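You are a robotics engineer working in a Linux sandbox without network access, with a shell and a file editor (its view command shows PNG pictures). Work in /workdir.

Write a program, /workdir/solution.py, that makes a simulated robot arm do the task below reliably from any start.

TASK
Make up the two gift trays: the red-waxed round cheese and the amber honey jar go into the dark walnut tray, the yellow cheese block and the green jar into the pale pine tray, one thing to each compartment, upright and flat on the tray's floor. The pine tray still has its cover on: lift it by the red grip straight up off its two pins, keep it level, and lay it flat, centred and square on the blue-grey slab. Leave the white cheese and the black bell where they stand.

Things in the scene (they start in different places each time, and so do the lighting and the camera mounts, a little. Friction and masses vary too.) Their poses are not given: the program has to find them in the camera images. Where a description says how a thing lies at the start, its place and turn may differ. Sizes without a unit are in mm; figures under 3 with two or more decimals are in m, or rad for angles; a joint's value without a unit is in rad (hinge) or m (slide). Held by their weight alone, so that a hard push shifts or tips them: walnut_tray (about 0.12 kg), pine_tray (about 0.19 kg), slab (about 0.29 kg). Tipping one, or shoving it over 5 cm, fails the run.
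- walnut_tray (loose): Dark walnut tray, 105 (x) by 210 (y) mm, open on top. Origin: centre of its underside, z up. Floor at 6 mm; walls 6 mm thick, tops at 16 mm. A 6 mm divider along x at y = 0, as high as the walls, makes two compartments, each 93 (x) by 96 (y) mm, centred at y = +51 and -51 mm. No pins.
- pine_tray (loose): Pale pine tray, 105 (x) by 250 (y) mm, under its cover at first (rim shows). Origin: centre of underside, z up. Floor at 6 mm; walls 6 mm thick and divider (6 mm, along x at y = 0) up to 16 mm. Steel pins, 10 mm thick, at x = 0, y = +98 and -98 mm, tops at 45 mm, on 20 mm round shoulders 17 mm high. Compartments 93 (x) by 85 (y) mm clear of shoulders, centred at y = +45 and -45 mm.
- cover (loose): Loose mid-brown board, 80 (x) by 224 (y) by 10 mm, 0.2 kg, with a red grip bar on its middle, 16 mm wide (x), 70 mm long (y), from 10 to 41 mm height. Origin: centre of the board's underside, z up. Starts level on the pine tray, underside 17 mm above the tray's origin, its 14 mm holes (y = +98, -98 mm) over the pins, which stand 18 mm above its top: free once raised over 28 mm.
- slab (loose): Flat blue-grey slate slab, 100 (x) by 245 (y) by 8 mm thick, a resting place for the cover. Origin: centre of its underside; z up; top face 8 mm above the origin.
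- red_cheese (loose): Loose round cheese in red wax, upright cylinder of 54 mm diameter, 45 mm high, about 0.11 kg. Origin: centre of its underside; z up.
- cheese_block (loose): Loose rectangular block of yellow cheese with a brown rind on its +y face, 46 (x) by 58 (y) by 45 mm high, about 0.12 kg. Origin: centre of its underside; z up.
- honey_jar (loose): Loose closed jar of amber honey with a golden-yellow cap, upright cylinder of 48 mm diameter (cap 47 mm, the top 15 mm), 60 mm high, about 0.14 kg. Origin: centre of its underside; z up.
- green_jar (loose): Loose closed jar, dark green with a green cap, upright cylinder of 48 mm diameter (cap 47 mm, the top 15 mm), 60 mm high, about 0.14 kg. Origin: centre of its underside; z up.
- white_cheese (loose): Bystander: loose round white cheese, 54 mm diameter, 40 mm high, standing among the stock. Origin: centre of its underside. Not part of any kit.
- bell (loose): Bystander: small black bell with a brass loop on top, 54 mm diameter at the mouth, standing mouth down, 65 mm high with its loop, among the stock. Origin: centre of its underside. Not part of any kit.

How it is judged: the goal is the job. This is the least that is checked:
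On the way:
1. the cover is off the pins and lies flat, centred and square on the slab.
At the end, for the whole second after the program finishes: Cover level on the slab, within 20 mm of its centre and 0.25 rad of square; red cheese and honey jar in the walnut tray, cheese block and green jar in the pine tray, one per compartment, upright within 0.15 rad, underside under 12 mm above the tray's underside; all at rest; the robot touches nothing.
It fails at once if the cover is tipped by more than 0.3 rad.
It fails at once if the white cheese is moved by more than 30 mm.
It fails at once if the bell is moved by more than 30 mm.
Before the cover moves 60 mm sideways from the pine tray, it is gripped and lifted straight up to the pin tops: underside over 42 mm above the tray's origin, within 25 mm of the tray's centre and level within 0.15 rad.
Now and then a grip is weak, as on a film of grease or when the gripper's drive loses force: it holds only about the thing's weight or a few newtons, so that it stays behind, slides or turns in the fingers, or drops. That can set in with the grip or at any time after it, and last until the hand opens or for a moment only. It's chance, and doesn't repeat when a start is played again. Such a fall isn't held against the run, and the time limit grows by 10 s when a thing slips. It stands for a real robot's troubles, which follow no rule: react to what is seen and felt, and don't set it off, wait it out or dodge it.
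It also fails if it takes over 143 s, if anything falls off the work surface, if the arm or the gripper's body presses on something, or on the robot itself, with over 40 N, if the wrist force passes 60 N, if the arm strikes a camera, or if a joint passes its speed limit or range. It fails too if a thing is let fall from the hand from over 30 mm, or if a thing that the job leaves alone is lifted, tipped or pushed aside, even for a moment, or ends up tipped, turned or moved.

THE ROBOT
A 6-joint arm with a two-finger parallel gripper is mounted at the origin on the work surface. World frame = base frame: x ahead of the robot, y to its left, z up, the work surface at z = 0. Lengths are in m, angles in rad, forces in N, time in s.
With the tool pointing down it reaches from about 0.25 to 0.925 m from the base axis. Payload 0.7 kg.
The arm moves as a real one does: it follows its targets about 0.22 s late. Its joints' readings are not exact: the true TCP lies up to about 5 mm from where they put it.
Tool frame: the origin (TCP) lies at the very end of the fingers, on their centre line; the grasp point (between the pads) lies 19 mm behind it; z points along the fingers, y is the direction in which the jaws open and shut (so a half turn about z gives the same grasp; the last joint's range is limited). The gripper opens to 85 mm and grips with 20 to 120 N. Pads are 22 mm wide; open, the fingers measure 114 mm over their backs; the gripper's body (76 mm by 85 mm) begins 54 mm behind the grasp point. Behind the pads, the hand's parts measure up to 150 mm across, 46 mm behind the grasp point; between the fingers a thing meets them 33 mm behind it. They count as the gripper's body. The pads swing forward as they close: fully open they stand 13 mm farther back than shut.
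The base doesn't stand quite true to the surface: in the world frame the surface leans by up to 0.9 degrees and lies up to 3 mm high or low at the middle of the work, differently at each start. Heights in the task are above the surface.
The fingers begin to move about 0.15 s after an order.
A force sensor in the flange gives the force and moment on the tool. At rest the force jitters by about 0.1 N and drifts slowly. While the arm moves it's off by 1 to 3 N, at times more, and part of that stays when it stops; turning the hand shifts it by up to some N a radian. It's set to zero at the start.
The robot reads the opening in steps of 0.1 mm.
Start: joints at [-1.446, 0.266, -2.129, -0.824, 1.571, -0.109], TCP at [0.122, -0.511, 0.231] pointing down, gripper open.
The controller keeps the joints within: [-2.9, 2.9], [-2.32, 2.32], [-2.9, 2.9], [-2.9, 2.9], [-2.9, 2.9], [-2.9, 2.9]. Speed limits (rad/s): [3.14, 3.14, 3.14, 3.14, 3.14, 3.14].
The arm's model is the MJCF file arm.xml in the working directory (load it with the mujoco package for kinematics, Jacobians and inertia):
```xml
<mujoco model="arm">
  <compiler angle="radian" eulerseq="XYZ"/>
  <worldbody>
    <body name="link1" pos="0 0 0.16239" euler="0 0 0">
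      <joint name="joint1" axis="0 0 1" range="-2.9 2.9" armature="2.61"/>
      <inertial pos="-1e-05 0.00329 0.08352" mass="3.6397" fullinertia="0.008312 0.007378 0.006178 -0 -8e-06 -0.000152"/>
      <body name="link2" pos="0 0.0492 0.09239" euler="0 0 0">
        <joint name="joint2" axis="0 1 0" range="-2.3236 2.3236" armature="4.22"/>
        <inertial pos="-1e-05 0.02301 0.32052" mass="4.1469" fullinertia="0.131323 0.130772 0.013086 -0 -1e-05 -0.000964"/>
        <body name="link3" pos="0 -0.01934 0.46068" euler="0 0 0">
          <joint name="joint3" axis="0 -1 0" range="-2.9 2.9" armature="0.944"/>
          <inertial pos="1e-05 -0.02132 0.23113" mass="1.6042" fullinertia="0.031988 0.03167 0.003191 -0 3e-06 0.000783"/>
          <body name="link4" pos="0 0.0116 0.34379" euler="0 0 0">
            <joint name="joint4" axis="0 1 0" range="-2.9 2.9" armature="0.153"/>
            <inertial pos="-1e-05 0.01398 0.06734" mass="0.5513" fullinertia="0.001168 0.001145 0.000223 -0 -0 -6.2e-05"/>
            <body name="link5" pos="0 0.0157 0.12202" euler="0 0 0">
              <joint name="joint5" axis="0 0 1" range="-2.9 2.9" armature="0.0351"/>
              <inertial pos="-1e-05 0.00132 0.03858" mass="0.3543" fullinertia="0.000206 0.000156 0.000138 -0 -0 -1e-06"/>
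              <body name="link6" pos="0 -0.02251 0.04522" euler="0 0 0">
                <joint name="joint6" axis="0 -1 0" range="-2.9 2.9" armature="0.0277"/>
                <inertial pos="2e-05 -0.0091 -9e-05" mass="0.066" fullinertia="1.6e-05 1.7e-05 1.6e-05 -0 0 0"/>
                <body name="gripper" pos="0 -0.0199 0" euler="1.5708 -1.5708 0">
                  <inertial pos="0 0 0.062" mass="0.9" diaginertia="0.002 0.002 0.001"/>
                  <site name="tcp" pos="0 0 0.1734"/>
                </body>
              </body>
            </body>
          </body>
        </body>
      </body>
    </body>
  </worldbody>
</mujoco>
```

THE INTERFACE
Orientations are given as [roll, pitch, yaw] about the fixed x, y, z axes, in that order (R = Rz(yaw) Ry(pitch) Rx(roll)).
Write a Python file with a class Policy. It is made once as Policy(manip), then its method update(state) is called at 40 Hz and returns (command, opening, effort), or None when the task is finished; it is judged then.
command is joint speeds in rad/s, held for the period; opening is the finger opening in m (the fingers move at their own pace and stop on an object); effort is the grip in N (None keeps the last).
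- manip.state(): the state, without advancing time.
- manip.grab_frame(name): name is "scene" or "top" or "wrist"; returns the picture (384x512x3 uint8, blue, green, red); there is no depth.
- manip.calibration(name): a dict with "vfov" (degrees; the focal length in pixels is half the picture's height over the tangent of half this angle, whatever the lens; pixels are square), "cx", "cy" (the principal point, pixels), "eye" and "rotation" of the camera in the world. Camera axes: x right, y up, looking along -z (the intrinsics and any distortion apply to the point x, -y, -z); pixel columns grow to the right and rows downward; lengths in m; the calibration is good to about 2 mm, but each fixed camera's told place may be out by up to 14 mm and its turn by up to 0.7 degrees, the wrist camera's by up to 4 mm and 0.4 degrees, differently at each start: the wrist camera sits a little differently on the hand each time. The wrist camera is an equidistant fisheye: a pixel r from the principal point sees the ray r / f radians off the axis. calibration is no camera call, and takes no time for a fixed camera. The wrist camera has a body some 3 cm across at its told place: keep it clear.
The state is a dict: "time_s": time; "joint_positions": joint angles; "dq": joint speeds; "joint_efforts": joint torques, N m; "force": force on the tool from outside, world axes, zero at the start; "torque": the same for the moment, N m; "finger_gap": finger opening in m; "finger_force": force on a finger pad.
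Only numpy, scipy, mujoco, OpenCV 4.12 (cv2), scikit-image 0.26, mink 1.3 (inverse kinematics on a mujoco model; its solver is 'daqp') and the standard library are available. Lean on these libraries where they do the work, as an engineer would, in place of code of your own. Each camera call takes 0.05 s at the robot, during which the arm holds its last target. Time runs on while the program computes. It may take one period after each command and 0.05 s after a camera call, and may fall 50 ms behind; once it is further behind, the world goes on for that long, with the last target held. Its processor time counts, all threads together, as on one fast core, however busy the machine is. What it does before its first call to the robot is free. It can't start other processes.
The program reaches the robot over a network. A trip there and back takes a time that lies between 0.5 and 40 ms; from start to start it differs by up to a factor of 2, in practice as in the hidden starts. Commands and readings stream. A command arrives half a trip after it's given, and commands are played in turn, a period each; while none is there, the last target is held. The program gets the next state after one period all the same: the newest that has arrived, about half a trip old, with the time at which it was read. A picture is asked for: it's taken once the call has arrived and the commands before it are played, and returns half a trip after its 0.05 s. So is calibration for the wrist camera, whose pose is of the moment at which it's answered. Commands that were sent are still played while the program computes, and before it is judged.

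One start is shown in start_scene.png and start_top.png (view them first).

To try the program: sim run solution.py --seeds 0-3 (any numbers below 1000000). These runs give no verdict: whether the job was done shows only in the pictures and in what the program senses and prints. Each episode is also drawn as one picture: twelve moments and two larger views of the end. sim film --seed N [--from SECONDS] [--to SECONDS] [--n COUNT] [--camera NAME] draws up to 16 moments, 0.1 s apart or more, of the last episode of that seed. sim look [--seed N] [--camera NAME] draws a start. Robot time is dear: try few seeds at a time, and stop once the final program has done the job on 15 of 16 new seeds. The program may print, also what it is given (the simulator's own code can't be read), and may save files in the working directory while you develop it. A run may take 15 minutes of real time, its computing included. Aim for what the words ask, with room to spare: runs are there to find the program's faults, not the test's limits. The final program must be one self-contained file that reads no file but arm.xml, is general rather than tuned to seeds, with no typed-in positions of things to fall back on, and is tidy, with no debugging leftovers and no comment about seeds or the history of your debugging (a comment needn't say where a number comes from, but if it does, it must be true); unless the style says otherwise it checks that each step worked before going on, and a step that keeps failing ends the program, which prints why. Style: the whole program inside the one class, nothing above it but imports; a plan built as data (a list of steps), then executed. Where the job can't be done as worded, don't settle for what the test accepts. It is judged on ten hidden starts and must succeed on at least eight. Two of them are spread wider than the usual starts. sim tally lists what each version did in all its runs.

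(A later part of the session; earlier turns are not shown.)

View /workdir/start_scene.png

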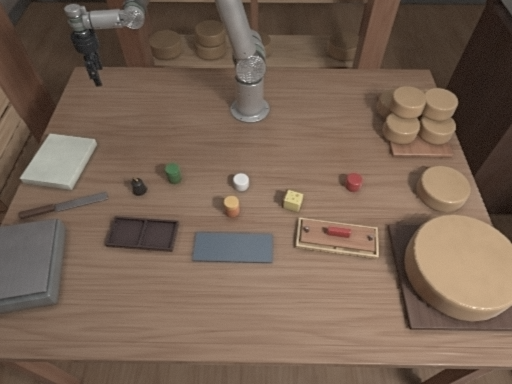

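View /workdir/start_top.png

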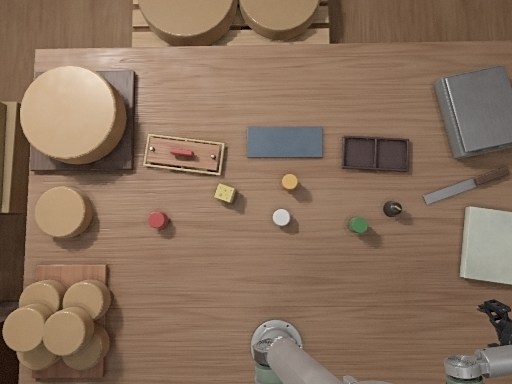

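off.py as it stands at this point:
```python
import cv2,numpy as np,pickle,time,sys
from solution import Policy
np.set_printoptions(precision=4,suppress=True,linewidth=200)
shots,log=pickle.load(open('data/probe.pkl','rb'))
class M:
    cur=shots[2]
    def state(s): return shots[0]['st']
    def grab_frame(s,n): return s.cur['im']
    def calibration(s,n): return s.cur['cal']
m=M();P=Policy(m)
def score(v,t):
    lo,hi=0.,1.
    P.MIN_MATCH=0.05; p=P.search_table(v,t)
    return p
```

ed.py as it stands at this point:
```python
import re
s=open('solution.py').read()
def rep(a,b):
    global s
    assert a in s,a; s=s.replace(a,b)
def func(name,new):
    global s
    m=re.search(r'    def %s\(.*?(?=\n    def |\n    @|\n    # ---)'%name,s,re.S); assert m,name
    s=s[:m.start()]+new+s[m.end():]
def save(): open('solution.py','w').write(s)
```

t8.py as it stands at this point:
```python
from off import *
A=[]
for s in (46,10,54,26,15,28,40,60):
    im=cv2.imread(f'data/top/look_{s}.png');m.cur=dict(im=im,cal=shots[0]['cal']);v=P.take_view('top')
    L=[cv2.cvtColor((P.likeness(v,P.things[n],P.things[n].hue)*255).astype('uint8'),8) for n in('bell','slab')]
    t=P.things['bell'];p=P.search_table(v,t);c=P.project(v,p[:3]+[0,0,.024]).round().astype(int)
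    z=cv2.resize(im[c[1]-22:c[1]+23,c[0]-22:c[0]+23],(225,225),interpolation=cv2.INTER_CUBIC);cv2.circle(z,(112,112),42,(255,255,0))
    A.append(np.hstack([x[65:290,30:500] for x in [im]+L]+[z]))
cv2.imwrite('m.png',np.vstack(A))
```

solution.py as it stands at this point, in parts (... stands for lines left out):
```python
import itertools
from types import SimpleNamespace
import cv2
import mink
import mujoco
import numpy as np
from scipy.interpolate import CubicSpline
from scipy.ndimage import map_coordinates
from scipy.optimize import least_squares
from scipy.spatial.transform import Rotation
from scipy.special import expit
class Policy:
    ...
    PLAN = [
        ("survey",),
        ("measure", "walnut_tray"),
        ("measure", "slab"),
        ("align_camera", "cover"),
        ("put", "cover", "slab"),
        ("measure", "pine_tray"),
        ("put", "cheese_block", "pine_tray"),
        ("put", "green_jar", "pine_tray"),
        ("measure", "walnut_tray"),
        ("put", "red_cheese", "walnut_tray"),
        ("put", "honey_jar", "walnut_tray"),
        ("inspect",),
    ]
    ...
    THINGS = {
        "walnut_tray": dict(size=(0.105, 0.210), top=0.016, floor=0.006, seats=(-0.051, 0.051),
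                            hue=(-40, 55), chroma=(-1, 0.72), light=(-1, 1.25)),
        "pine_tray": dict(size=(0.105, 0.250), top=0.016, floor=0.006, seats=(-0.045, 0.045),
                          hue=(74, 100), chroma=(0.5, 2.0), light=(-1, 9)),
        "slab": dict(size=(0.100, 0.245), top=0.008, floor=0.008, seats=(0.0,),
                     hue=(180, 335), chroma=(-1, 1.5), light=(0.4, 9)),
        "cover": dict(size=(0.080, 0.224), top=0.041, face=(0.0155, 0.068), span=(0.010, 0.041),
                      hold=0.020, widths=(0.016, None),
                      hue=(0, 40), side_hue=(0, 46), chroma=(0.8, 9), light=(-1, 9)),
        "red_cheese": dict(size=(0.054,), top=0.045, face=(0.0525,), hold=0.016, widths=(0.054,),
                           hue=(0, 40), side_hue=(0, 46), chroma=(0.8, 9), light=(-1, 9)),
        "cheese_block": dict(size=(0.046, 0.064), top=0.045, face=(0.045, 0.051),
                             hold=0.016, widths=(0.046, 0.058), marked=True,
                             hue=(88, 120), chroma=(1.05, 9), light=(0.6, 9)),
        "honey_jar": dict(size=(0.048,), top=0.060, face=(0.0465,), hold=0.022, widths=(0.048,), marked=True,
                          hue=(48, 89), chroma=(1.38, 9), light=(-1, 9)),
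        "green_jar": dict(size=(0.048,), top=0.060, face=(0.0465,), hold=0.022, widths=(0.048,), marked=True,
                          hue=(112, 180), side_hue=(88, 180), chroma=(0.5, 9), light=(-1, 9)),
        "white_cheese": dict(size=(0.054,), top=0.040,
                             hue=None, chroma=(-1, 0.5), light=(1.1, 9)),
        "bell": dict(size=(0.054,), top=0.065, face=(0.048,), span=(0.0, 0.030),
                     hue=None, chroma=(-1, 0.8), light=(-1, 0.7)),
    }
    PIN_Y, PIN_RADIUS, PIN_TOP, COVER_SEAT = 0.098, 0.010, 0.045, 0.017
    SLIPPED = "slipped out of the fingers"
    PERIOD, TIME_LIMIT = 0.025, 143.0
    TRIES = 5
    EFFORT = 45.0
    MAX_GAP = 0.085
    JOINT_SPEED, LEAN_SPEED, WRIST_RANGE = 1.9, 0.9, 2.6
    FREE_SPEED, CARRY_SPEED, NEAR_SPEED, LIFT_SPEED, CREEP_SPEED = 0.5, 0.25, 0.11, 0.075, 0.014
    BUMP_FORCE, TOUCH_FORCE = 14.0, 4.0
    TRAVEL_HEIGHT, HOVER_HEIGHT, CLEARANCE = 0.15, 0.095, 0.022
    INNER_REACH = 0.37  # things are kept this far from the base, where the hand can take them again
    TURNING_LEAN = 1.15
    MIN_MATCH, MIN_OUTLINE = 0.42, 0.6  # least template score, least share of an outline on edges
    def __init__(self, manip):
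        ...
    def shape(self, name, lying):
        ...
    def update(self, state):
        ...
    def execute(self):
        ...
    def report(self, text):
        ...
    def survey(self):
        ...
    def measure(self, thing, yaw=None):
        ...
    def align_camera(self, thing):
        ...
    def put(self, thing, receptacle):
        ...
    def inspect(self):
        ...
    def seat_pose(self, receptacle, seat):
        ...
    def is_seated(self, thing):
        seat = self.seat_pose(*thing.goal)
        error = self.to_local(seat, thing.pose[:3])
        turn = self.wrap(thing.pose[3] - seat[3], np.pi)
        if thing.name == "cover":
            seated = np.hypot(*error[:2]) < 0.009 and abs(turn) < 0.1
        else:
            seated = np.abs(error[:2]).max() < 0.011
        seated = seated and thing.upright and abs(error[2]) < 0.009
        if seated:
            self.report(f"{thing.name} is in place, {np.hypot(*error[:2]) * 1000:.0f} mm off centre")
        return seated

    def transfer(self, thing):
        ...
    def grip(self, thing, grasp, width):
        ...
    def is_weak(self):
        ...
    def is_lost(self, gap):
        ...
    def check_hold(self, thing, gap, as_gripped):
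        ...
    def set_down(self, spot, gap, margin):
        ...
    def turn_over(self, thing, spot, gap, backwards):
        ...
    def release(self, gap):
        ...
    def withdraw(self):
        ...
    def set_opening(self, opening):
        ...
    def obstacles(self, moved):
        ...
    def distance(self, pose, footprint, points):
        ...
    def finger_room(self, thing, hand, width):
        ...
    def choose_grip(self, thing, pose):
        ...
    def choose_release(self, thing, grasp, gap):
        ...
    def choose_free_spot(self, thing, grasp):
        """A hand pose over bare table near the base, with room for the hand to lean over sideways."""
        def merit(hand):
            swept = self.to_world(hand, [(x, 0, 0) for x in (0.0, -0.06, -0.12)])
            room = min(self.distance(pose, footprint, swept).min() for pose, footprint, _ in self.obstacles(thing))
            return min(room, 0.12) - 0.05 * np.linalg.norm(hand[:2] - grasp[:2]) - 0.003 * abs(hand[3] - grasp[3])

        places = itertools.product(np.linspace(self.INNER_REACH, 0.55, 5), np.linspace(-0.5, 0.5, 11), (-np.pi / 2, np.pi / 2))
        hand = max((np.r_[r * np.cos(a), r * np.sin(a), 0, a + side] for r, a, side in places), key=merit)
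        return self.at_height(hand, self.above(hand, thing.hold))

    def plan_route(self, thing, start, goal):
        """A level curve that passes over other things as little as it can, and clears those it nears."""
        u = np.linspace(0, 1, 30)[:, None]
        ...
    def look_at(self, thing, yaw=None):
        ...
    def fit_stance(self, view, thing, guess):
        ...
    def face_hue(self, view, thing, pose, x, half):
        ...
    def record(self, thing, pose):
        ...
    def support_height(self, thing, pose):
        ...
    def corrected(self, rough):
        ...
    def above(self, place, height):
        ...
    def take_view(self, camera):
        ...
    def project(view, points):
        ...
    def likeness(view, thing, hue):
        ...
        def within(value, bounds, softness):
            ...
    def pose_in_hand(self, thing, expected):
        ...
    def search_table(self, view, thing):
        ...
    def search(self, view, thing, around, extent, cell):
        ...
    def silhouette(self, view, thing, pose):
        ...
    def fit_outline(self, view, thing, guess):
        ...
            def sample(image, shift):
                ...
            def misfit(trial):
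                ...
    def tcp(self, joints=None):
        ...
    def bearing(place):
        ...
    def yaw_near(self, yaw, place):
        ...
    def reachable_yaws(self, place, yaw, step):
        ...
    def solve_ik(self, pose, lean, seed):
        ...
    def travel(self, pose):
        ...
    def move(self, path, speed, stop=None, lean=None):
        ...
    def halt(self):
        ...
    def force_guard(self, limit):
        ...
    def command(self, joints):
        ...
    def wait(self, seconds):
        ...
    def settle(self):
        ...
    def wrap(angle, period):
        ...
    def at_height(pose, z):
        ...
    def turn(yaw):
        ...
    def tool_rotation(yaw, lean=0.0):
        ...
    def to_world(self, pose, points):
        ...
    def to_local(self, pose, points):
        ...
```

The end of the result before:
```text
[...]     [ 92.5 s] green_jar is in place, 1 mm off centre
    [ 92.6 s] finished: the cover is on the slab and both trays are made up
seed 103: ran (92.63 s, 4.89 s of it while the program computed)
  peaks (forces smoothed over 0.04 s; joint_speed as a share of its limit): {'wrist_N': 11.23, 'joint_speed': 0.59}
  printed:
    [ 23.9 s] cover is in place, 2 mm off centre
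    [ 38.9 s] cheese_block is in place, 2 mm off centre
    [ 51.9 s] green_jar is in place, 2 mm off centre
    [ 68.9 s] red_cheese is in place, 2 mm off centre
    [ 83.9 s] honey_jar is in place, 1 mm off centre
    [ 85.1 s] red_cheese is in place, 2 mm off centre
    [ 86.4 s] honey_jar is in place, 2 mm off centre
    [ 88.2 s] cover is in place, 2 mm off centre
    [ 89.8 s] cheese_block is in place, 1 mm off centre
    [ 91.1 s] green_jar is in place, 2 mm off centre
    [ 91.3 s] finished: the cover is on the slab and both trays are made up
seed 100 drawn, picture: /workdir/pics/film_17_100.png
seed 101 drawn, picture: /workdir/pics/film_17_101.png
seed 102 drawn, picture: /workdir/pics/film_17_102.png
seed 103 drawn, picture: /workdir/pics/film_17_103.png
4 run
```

```bash
cd /workdir; cat > t10.py <<'E'
from off import *
import os
if not os.path.exists('data/lay.pkl'):
    L=[]
    for s in range(1,73):
        m.cur=dict(im=cv2.imread(f'data/top/look_{s}.png'),cal=shots[0]['cal']);next(P.survey(),None);L.append({n:t.pose.copy() for n,t in P.things.items()})
    pickle.dump(L,open('data/lay.pkl','wb'))
L=pickle.load(open('data/lay.pkl','rb'));rng=np.random.default_rng(0)
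for wide in (0,1):
  R=[];Q=[];H=[];V=[];T=[]
  for s,lay in enumerate(L,1):
    m.cur=shots[2];P=Policy(m)
    for n,p in lay.items():
        p=p.copy()
        if wide: p[:2]=[.52,0]+(p[:2]-[.52,0])*[1.3,1.15];p[3]*=2.5 if n!='cheese_block' else 1
        P.things[n].pose=p
    P.things['cover'].pose[2]=.017
    def go(g):
        for v in g: Q.append(np.abs(P.joints));V.append(abs(v).max())
    def look(t,f):
        h=np.r_[t.pose[:2],.15,f];h[:2]-=(P.tool_rotation(f)@P.eye_on_hand)[:2];h[:2]*=max(1,.31/np.linalg.norm(h[:2]));go(P.travel(h))
    try:
      c=P.things['cover']
      for y in P.reachable_yaws(c.pose,P.bearing(c.pose)+np.pi/2,np.pi): look(c,y)
      for st in P.PLAN:
        if st[0]!='put':continue
        t,r=P.things[st[1]],P.things[st[2]];next(P.put(t,r))
        y,w=P.choose_grip(t,t.pose);look(t,y);y,w=P.choose_grip(t,t.pose);g=np.r_[t.pose[:2],t.pose[2]+t.hold,y];go(P.move([P.at_height(g,.095)],.5));go(P.move([g],.1))
        goal=P.choose_release(t,g,w);ro=P.plan_route(t,g,goal);go(P.move(ro[:1],.1));go(P.move(ro[1:],.25));go(P.move([goal],.1))
        R+= [(round(1000*P.finger_room(t,g,w)),s,t.name,'grip'),(round(1000*P.finger_room(t,goal,w)),s,t.name,'rel')];H.append(round(1000*(ro[0][2]-t.hold)))
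        t.pose=np.r_[goal[:2],goal[2]-t.hold,t.pose[3]+goal[3]-y]
    except RuntimeError as e: print('ERR',wide,s,st,e)
  print(sorted(R)[:10],np.max(Q,0),max(V),np.percentile(H,[0,25,50,75,100]))
E
python3 t10.py
```

```text
[(-3, 3, 'cheese_block', 'grip'), (8, 41, 'cheese_block', 'grip'), (11, 70, 'cheese_block', 'grip'), (12, 9, 'cheese_block', 'grip'), (15, 36, 'cheese_block', 'grip'), (16, 31, 'cheese_block', 'grip'), (19, 39, 'red_cheese', 'grip'), (20, 24, 'cheese_block', 'grip'), (22, 40, 'cheese_block', 'rel'), (22, 61, 'cheese_block', 'rel')] [1.4461 0.9931 2.7624 1.8727 1.5708 2.6441] 1.8983052193754002 [50. 50. 67. 67. 87.]
[(24, 46, 'cheese_block', 'grip'), (25, 1, 'cheese_block', 'grip'), (25, 1, 'cheese_block', 'rel'), (25, 1, 'cover', 'grip'), (25, 1, 'cover', 'rel'), (25, 1, 'green_jar', 'grip'), (25, 1, 'green_jar', 'rel'), (25, 1, 'honey_jar', 'grip'), (25, 1, 'honey_jar', 'rel'), (25, 1, 'red_cheese', 'grip')] [1.4461 1.0903 2.7647 1.9884 1.5708 2.6598] 1.8984384095482287 [50. 50. 67. 67. 87.]
```

```bash
cd /workdir; python3 - <<'E'
from ed import *
rep("""        places = itertools.product(np.linspace(self.INNER_REACH, 0.55, 5), np.linspace(-0.5, 0.5, 11), (-np.pi / 2, np.pi / 2))
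""","""        radii, bearings = np.linspace(self.INNER_REACH, 0.55, 5), np.linspace(-0.5, 0.5, 11)
        places = itertools.product(radii, bearings, (-np.pi / 2, np.pi / 2))
""")
save()
E
sim run solution.py --seeds 200-207 | tee r1.txt | grep -v "is in place"
```

```text
seed 200: ran (101.58 s, 4.2 s of it while the program computed)
  peaks (forces smoothed over 0.04 s; joint_speed as a share of its limit): {'wrist_N': 10.21, 'joint_speed': 0.59}
  printed:
    [ 33.4 s] cheese_block: was loose in the fingers and was set down
    [ 69.3 s] red_cheese: was loose in the fingers and was set down
    [100.3 s] finished: the cover is on the slab and both trays are made up
seed 201: ran (94.56 s, 3.91 s of it while the program computed)
  peaks (forces smoothed over 0.04 s; joint_speed as a share of its limit): {'wrist_N': 12.34, 'joint_speed': 0.58}
  printed:
    [ 93.2 s] finished: the cover is on the slab and both trays are made up
seed 202: ran (94.01 s, 4.34 s of it while the program computed)
  peaks (forces smoothed over 0.04 s; joint_speed as a share of its limit): {'wrist_N': 10.06, 'joint_speed': 0.59}
  printed:
    [ 92.7 s] finished: the cover is on the slab and both trays are made up
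seed 203: ran (95.97 s, 4.08 s of it while the program computed)
  peaks (forces smoothed over 0.04 s; joint_speed as a share of its limit): {'wrist_N': 11.54, 'joint_speed': 0.58}
  printed:
    [ 86.7 s] honey_jar: was loose in the fingers and was set down
    [ 94.7 s] finished: the cover is on the slab and both trays are made up
seed 204: ran (93.59 s, 4.47 s of it while the program computed)
  peaks (forces smoothed over 0.04 s; joint_speed as a share of its limit): {'wrist_N': 14.08, 'joint_speed': 0.59}
  printed:
    [ 92.3 s] finished: the cover is on the slab and both trays are made up
seed 205: ran (89.47 s, 3.98 s of it while the program computed)
  peaks (forces smoothed over 0.04 s; joint_speed as a share of its limit): {'wrist_N': 10.52, 'joint_speed': 0.59}
  printed:
    [ 88.1 s] finished: the cover is on the slab and both trays are made up
seed 206: ran (89.2 s, 4.38 s of it while the program computed)
  peaks (forces smoothed over 0.04 s; joint_speed as a share of its limit): {'wrist_N': 11.2, 'joint_speed': 0.59}
  printed:
    [ 87.9 s] finished: the cover is on the slab and both trays are made up
seed 207: ran (93.3 s, 5.19 s of it while the program computed)
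  peaks (forces smoothed over 0.04 s; joint_speed as a share of its limit): {'wrist_N': 10.71, 'joint_speed': 0.59}
  printed:
    [ 92.0 s] finished: the cover is on the slab and both trays are made up
seed 200 drawn, picture: /workdir/pics/film_25_200.png
seed 201 drawn, picture: /workdir/pics/film_25_201.png
seed 202 drawn, picture: /workdir/pics/film_25_202.png
seed 203 drawn, picture: /workdir/pics/film_25_203.png
seed 204 drawn, picture: /workdir/pics/film_25_204.png
seed 205 drawn, picture: /workdir/pics/film_25_205.png
seed 206 drawn, picture: /workdir/pics/film_25_206.png
seed 207 drawn, picture: /workdir/pics/film_25_207.png
8 run
```

```bash
cd /workdir; sim run solution.py --seeds 208-215 | tee r2.txt | grep -v "is in place"; for s in $(seq 200 215); do sim look --seed $s --camera top; done >/dev/null
cat > t11.py <<'E'
from off import *
A=[]
for s in range(200,216):
    import glob
    f=cv2.imread(sorted(glob.glob(f'pics/film_*_{s}.png'))[-1]);e=cv2.resize(f[675:1125,600:1200],(512,384),interpolation=cv2.INTER_AREA);b=cv2.imread(f'pics/look_{s}.png');o=[]
    for n in ('bell','white_cheese'):
        m.cur=dict(im=b,cal=shots[0]['cal']);v=P.take_view('top');p=P.search_table(v,P.things[n])
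        m.cur=dict(im=e,cal=shots[0]['cal']);v=P.take_view('top');q=P.search(v,P.things[n],p,(.06,.06),.001)
        o.append(None if q is None else round(1000*np.linalg.norm((p-q)[:2])))
    print(s,o);x=f[675+110:675+320,600+90:1200-50].copy();cv2.putText(x,str(s),(3,15),0,.5,(255,255,255));A.append(x)
cv2.imwrite('m.png',np.vstack([np.hstack(A[i:i+4]) for i in range(0,16,4)]))
E
python3 t11.py; grep -h "in place" r1.txt r2.txt | grep -o "[0-9]* mm" | sort -n | uniq -c; sim tally | tail -30
```

View /workdir/m.png

```text
seed 208: ran (91.92 s, 4.06 s of it while the program computed)
  peaks (forces smoothed over 0.04 s; joint_speed as a share of its limit): {'wrist_N': 12.06, 'joint_speed': 0.59}
  printed:
    [ 90.6 s] finished: the cover is on the slab and both trays are made up
seed 209: ran (99.1 s, 3.61 s of it while the program computed)
  peaks (forces smoothed over 0.04 s; joint_speed as a share of its limit): {'wrist_N': 13.11, 'joint_speed': 0.58}
  printed:
    [ 62.7 s] red_cheese: was loose in the fingers and was set down
    [ 97.8 s] finished: the cover is on the slab and both trays are made up
seed 210: ran (98.68 s, 5.03 s of it while the program computed)
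  peaks (forces smoothed over 0.04 s; joint_speed as a share of its limit): {'wrist_N': 12.68, 'joint_speed': 0.59}
  printed:
    [ 35.1 s] cheese_block: was loose in the fingers and was set down
    [ 97.3 s] finished: the cover is on the slab and both trays are made up
seed 211: ran (92.63 s, 3.93 s of it while the program computed)
  peaks (forces smoothed over 0.04 s; joint_speed as a share of its limit): {'wrist_N': 10.93, 'joint_speed': 0.59}
  printed:
    [ 91.3 s] finished: the cover is on the slab and both trays are made up
seed 212: ran (95.67 s, 5.0 s of it while the program computed)
  peaks (forces smoothed over 0.04 s; joint_speed as a share of its limit): {'wrist_N': 12.58, 'joint_speed': 0.58}
  printed:
    [ 94.3 s] finished: the cover is on the slab and both trays are made up
seed 213: ran (89.55 s, 4.39 s of it while the program computed)
  peaks (forces smoothed over 0.04 s; joint_speed as a share of its limit): {'wrist_N': 10.21, 'joint_speed': 0.59}
  printed:
    [ 52.8 s] green_jar: was loose in the fingers and was set down
    [ 88.2 s] finished: the cover is on the slab and both trays are made up
seed 214: ran (106.78 s, 4.68 s of it while the program computed)
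  peaks (forces smoothed over 0.04 s; joint_speed as a share of its limit): {'wrist_N': 11.44, 'joint_speed': 0.58}
  printed:
    [ 47.3 s] green_jar: was loose in the fingers and was set down
    [ 84.8 s] honey_jar: was loose in the fingers and was set down
    [105.5 s] finished: the cover is on the slab and both trays are made up
seed 215: ran (91.7 s, 3.8 s of it while the program computed)
  peaks (forces smoothed over 0.04 s; joint_speed as a share of its limit): {'wrist_N': 18.11, 'joint_speed': 0.59}
  printed:
    [ 90.4 s] finished: the cover is on the slab and both trays are made up
seed 208 drawn, picture: /workdir/pics/film_33_208.png
seed 209 drawn, picture: /workdir/pics/film_33_209.png
seed 210 drawn, picture: /workdir/pics/film_33_210.png
seed 211 drawn, picture: /workdir/pics/film_33_211.png
seed 212 drawn, picture: /workdir/pics/film_33_212.png
seed 213 drawn, picture: /workdir/pics/film_33_213.png
seed 214 drawn, picture: /workdir/pics/film_33_214.png
seed 215 drawn, picture: /workdir/pics/film_33_215.png
8 run
      6 0 mm
     43 1 mm
     77 2 mm
     25 3 mm
      3 4 mm
      3 5 mm
      3 6 mm
version 1, probe.py: 1 runs, on seeds 0; peak wrist force 1 N, highest fall 0 mm, largest shift of a thing to be left alone 0 mm
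version 2, dev.py: 1 runs, on seeds 0; peak wrist force 32 N, highest fall 4 mm, largest shift of a thing to be left alone 0 mm
version 3, dev.py: 4 runs, on seeds 1-4; peak wrist force 13 N, highest fall 0 mm, largest shift of a thing to be left alone 0 mm
version 4, drop.py: 3 runs, on seeds 5-7; peak wrist force 15 N, highest fall 57 mm, largest shift of a thing to be left alone 0 mm
version 5, drop.py: 1 runs, on seeds 8; peak wrist force 26 N, highest fall 1 mm, largest shift of a thing to be left alone 0 mm
version 6, drop.py: 3 runs, on seeds 9-11; peak wrist force 28 N, highest fall 46 mm, largest shift of a thing to be left alone 0 mm
version 7, solution.py: 4 runs, on seeds 100-103; peak wrist force 19 N, highest fall 0 mm, largest shift of a thing to be left alone 0 mm
version 8, solution.py as it stands: 16 runs, on seeds 200-215; peak wrist force 18 N, highest fall 0 mm, largest shift of a thing to be left alone 0 mm
[ WARN:0@0.507] global loadsave.cpp:275 findDecoder imread_('pics/look_200.png'): can't open/read file: check file path/integrity
Traceback (most recent call last):
  File "/workdir/t11.py", line 7, in <module>
    m.cur=dict(im=b,cal=shots[0]['cal']);v=P.take_view('top');p=P.search_table(v,P.things[n])
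                                           ~~~~~~~~~~~^^^^^^^
  File "/workdir/solution.py", line 550, in take_view
    lab = cv2.cvtColor(picture.astype(np.float32) / 255, cv2.COLOR_BGR2Lab)
                       ^^^^^^^^^^^^^^
AttributeError: 'NoneType' object has no attribute 'astype'
```

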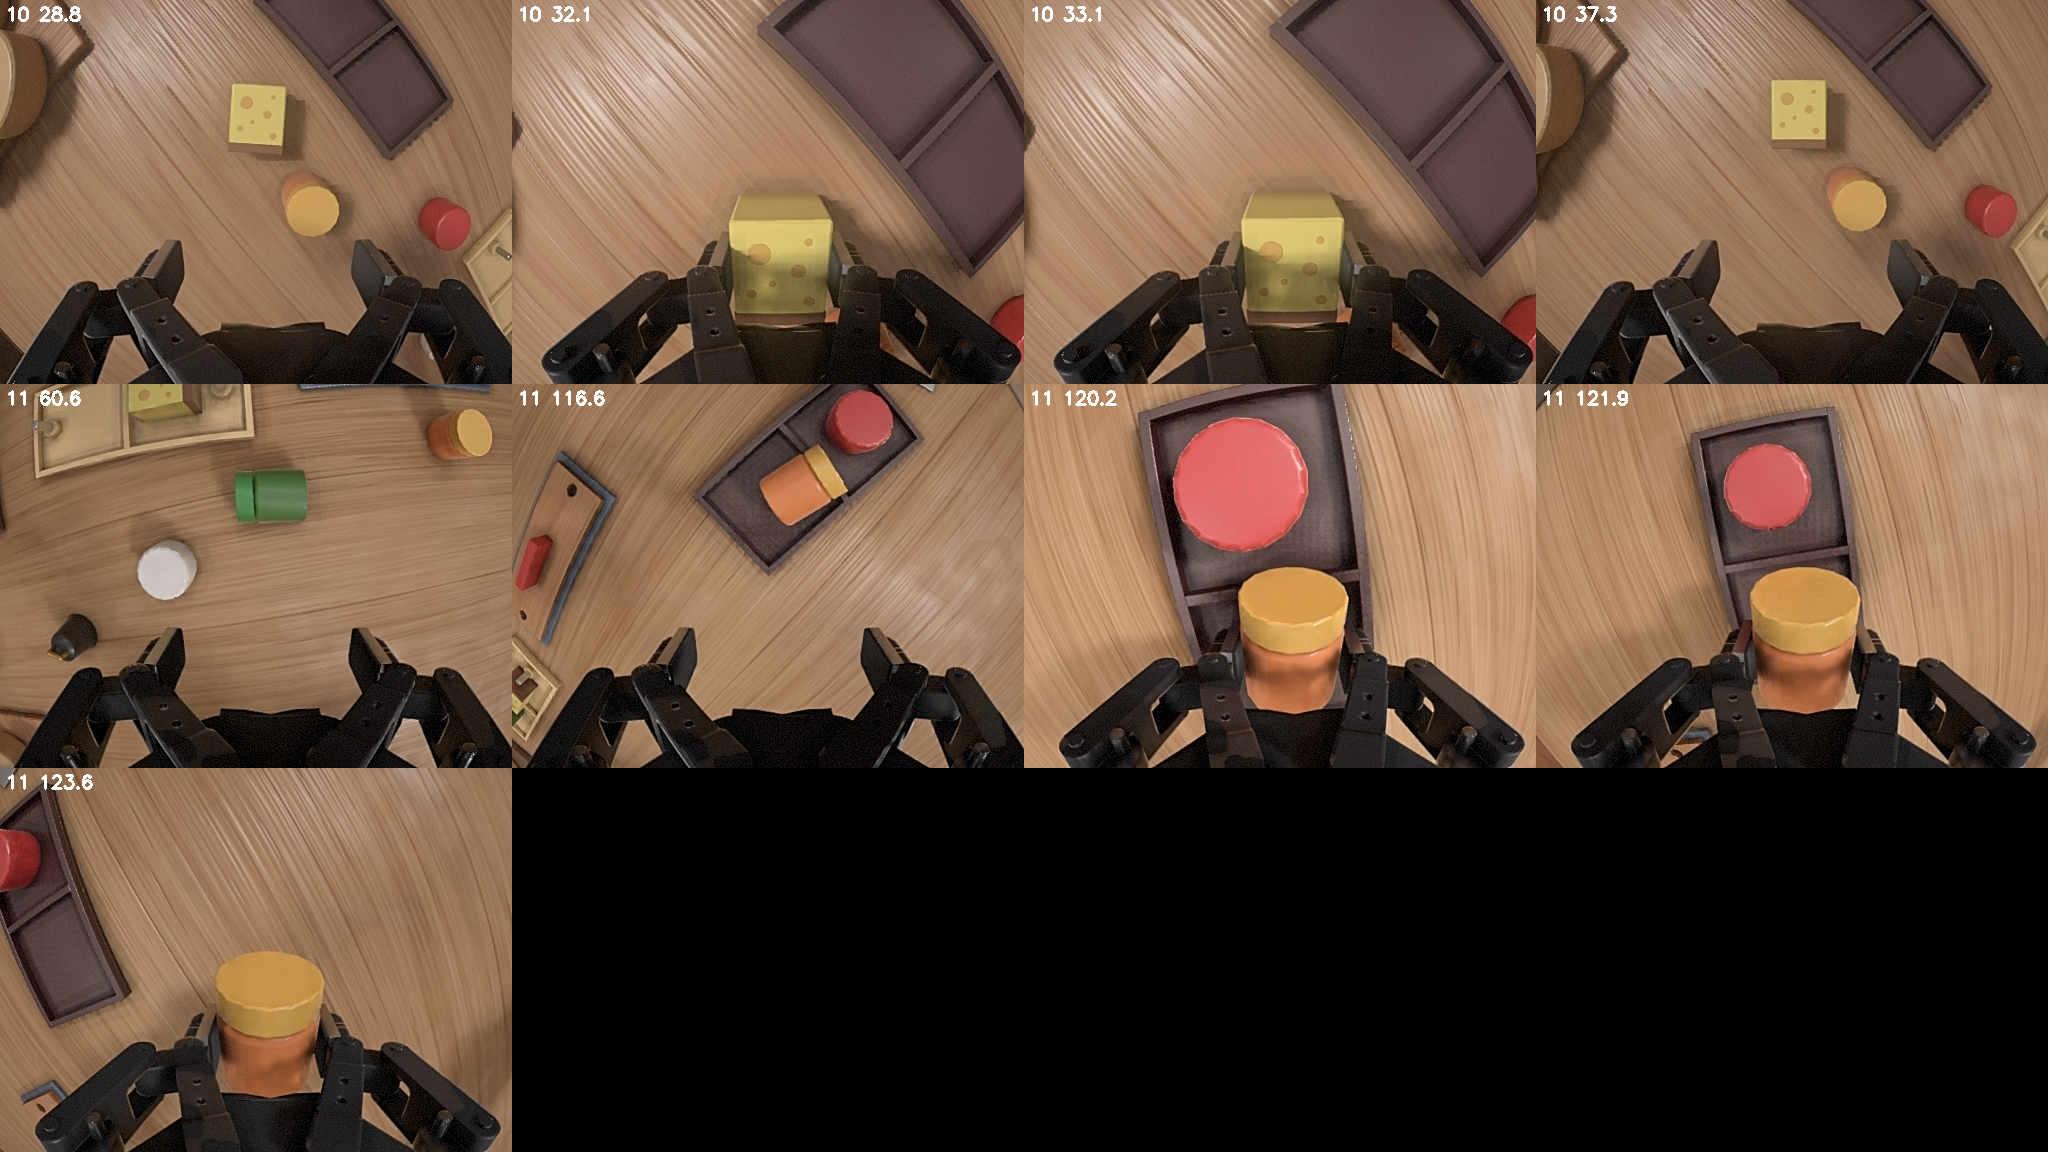

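```bash
cd /workdir; python3 -c "
import cv2,glob,numpy as np
A=[]
for s in range(200,216):
    f=cv2.imread(glob.glob(f'pics/film_*_{s}.png')[0]);x=f[785:995,690:1150].copy();cv2.putText(x,str(s),(3,15),0,.5,(255,255,255));A.append(x)
cv2.imwrite('ends.png',np.vstack([np.hstack(A[i:i+4]) for i in range(0,16,4)]))"; grep -c loose r1.txt r2.txt; grep -n -i "seed\|debug\|pickle\|open(" solution.py
```

View /workdir/ends.png

```text
r1.txt:3
r2.txt:5
687:    def solve_ik(self, pose, lean, seed):
688:        self.arm.update(seed)
```

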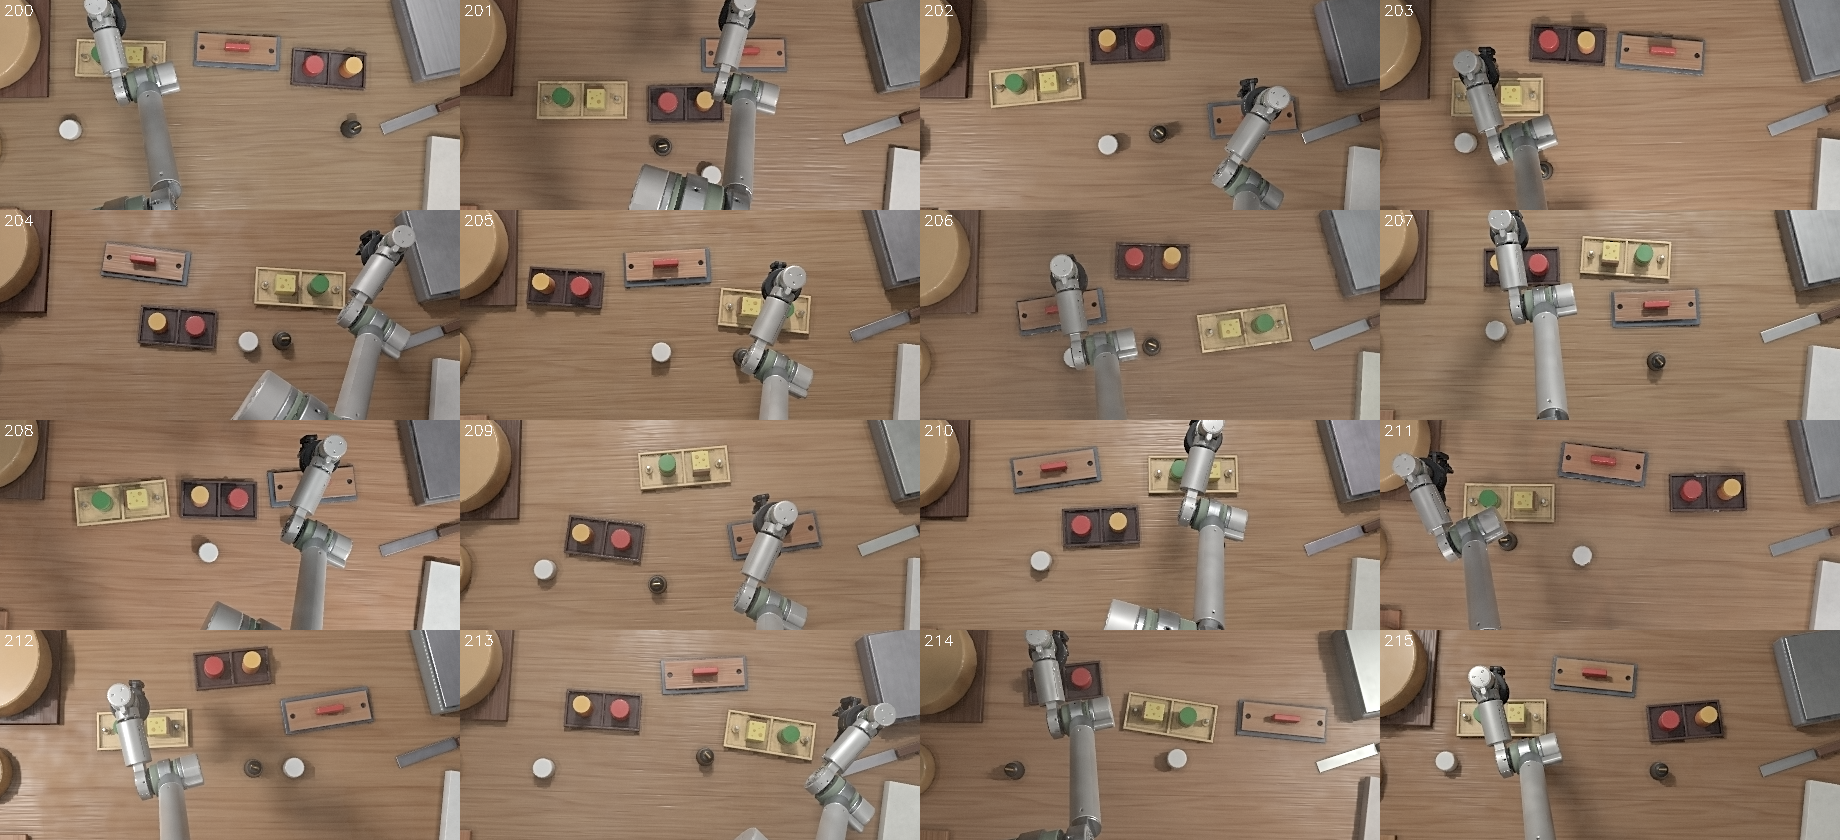

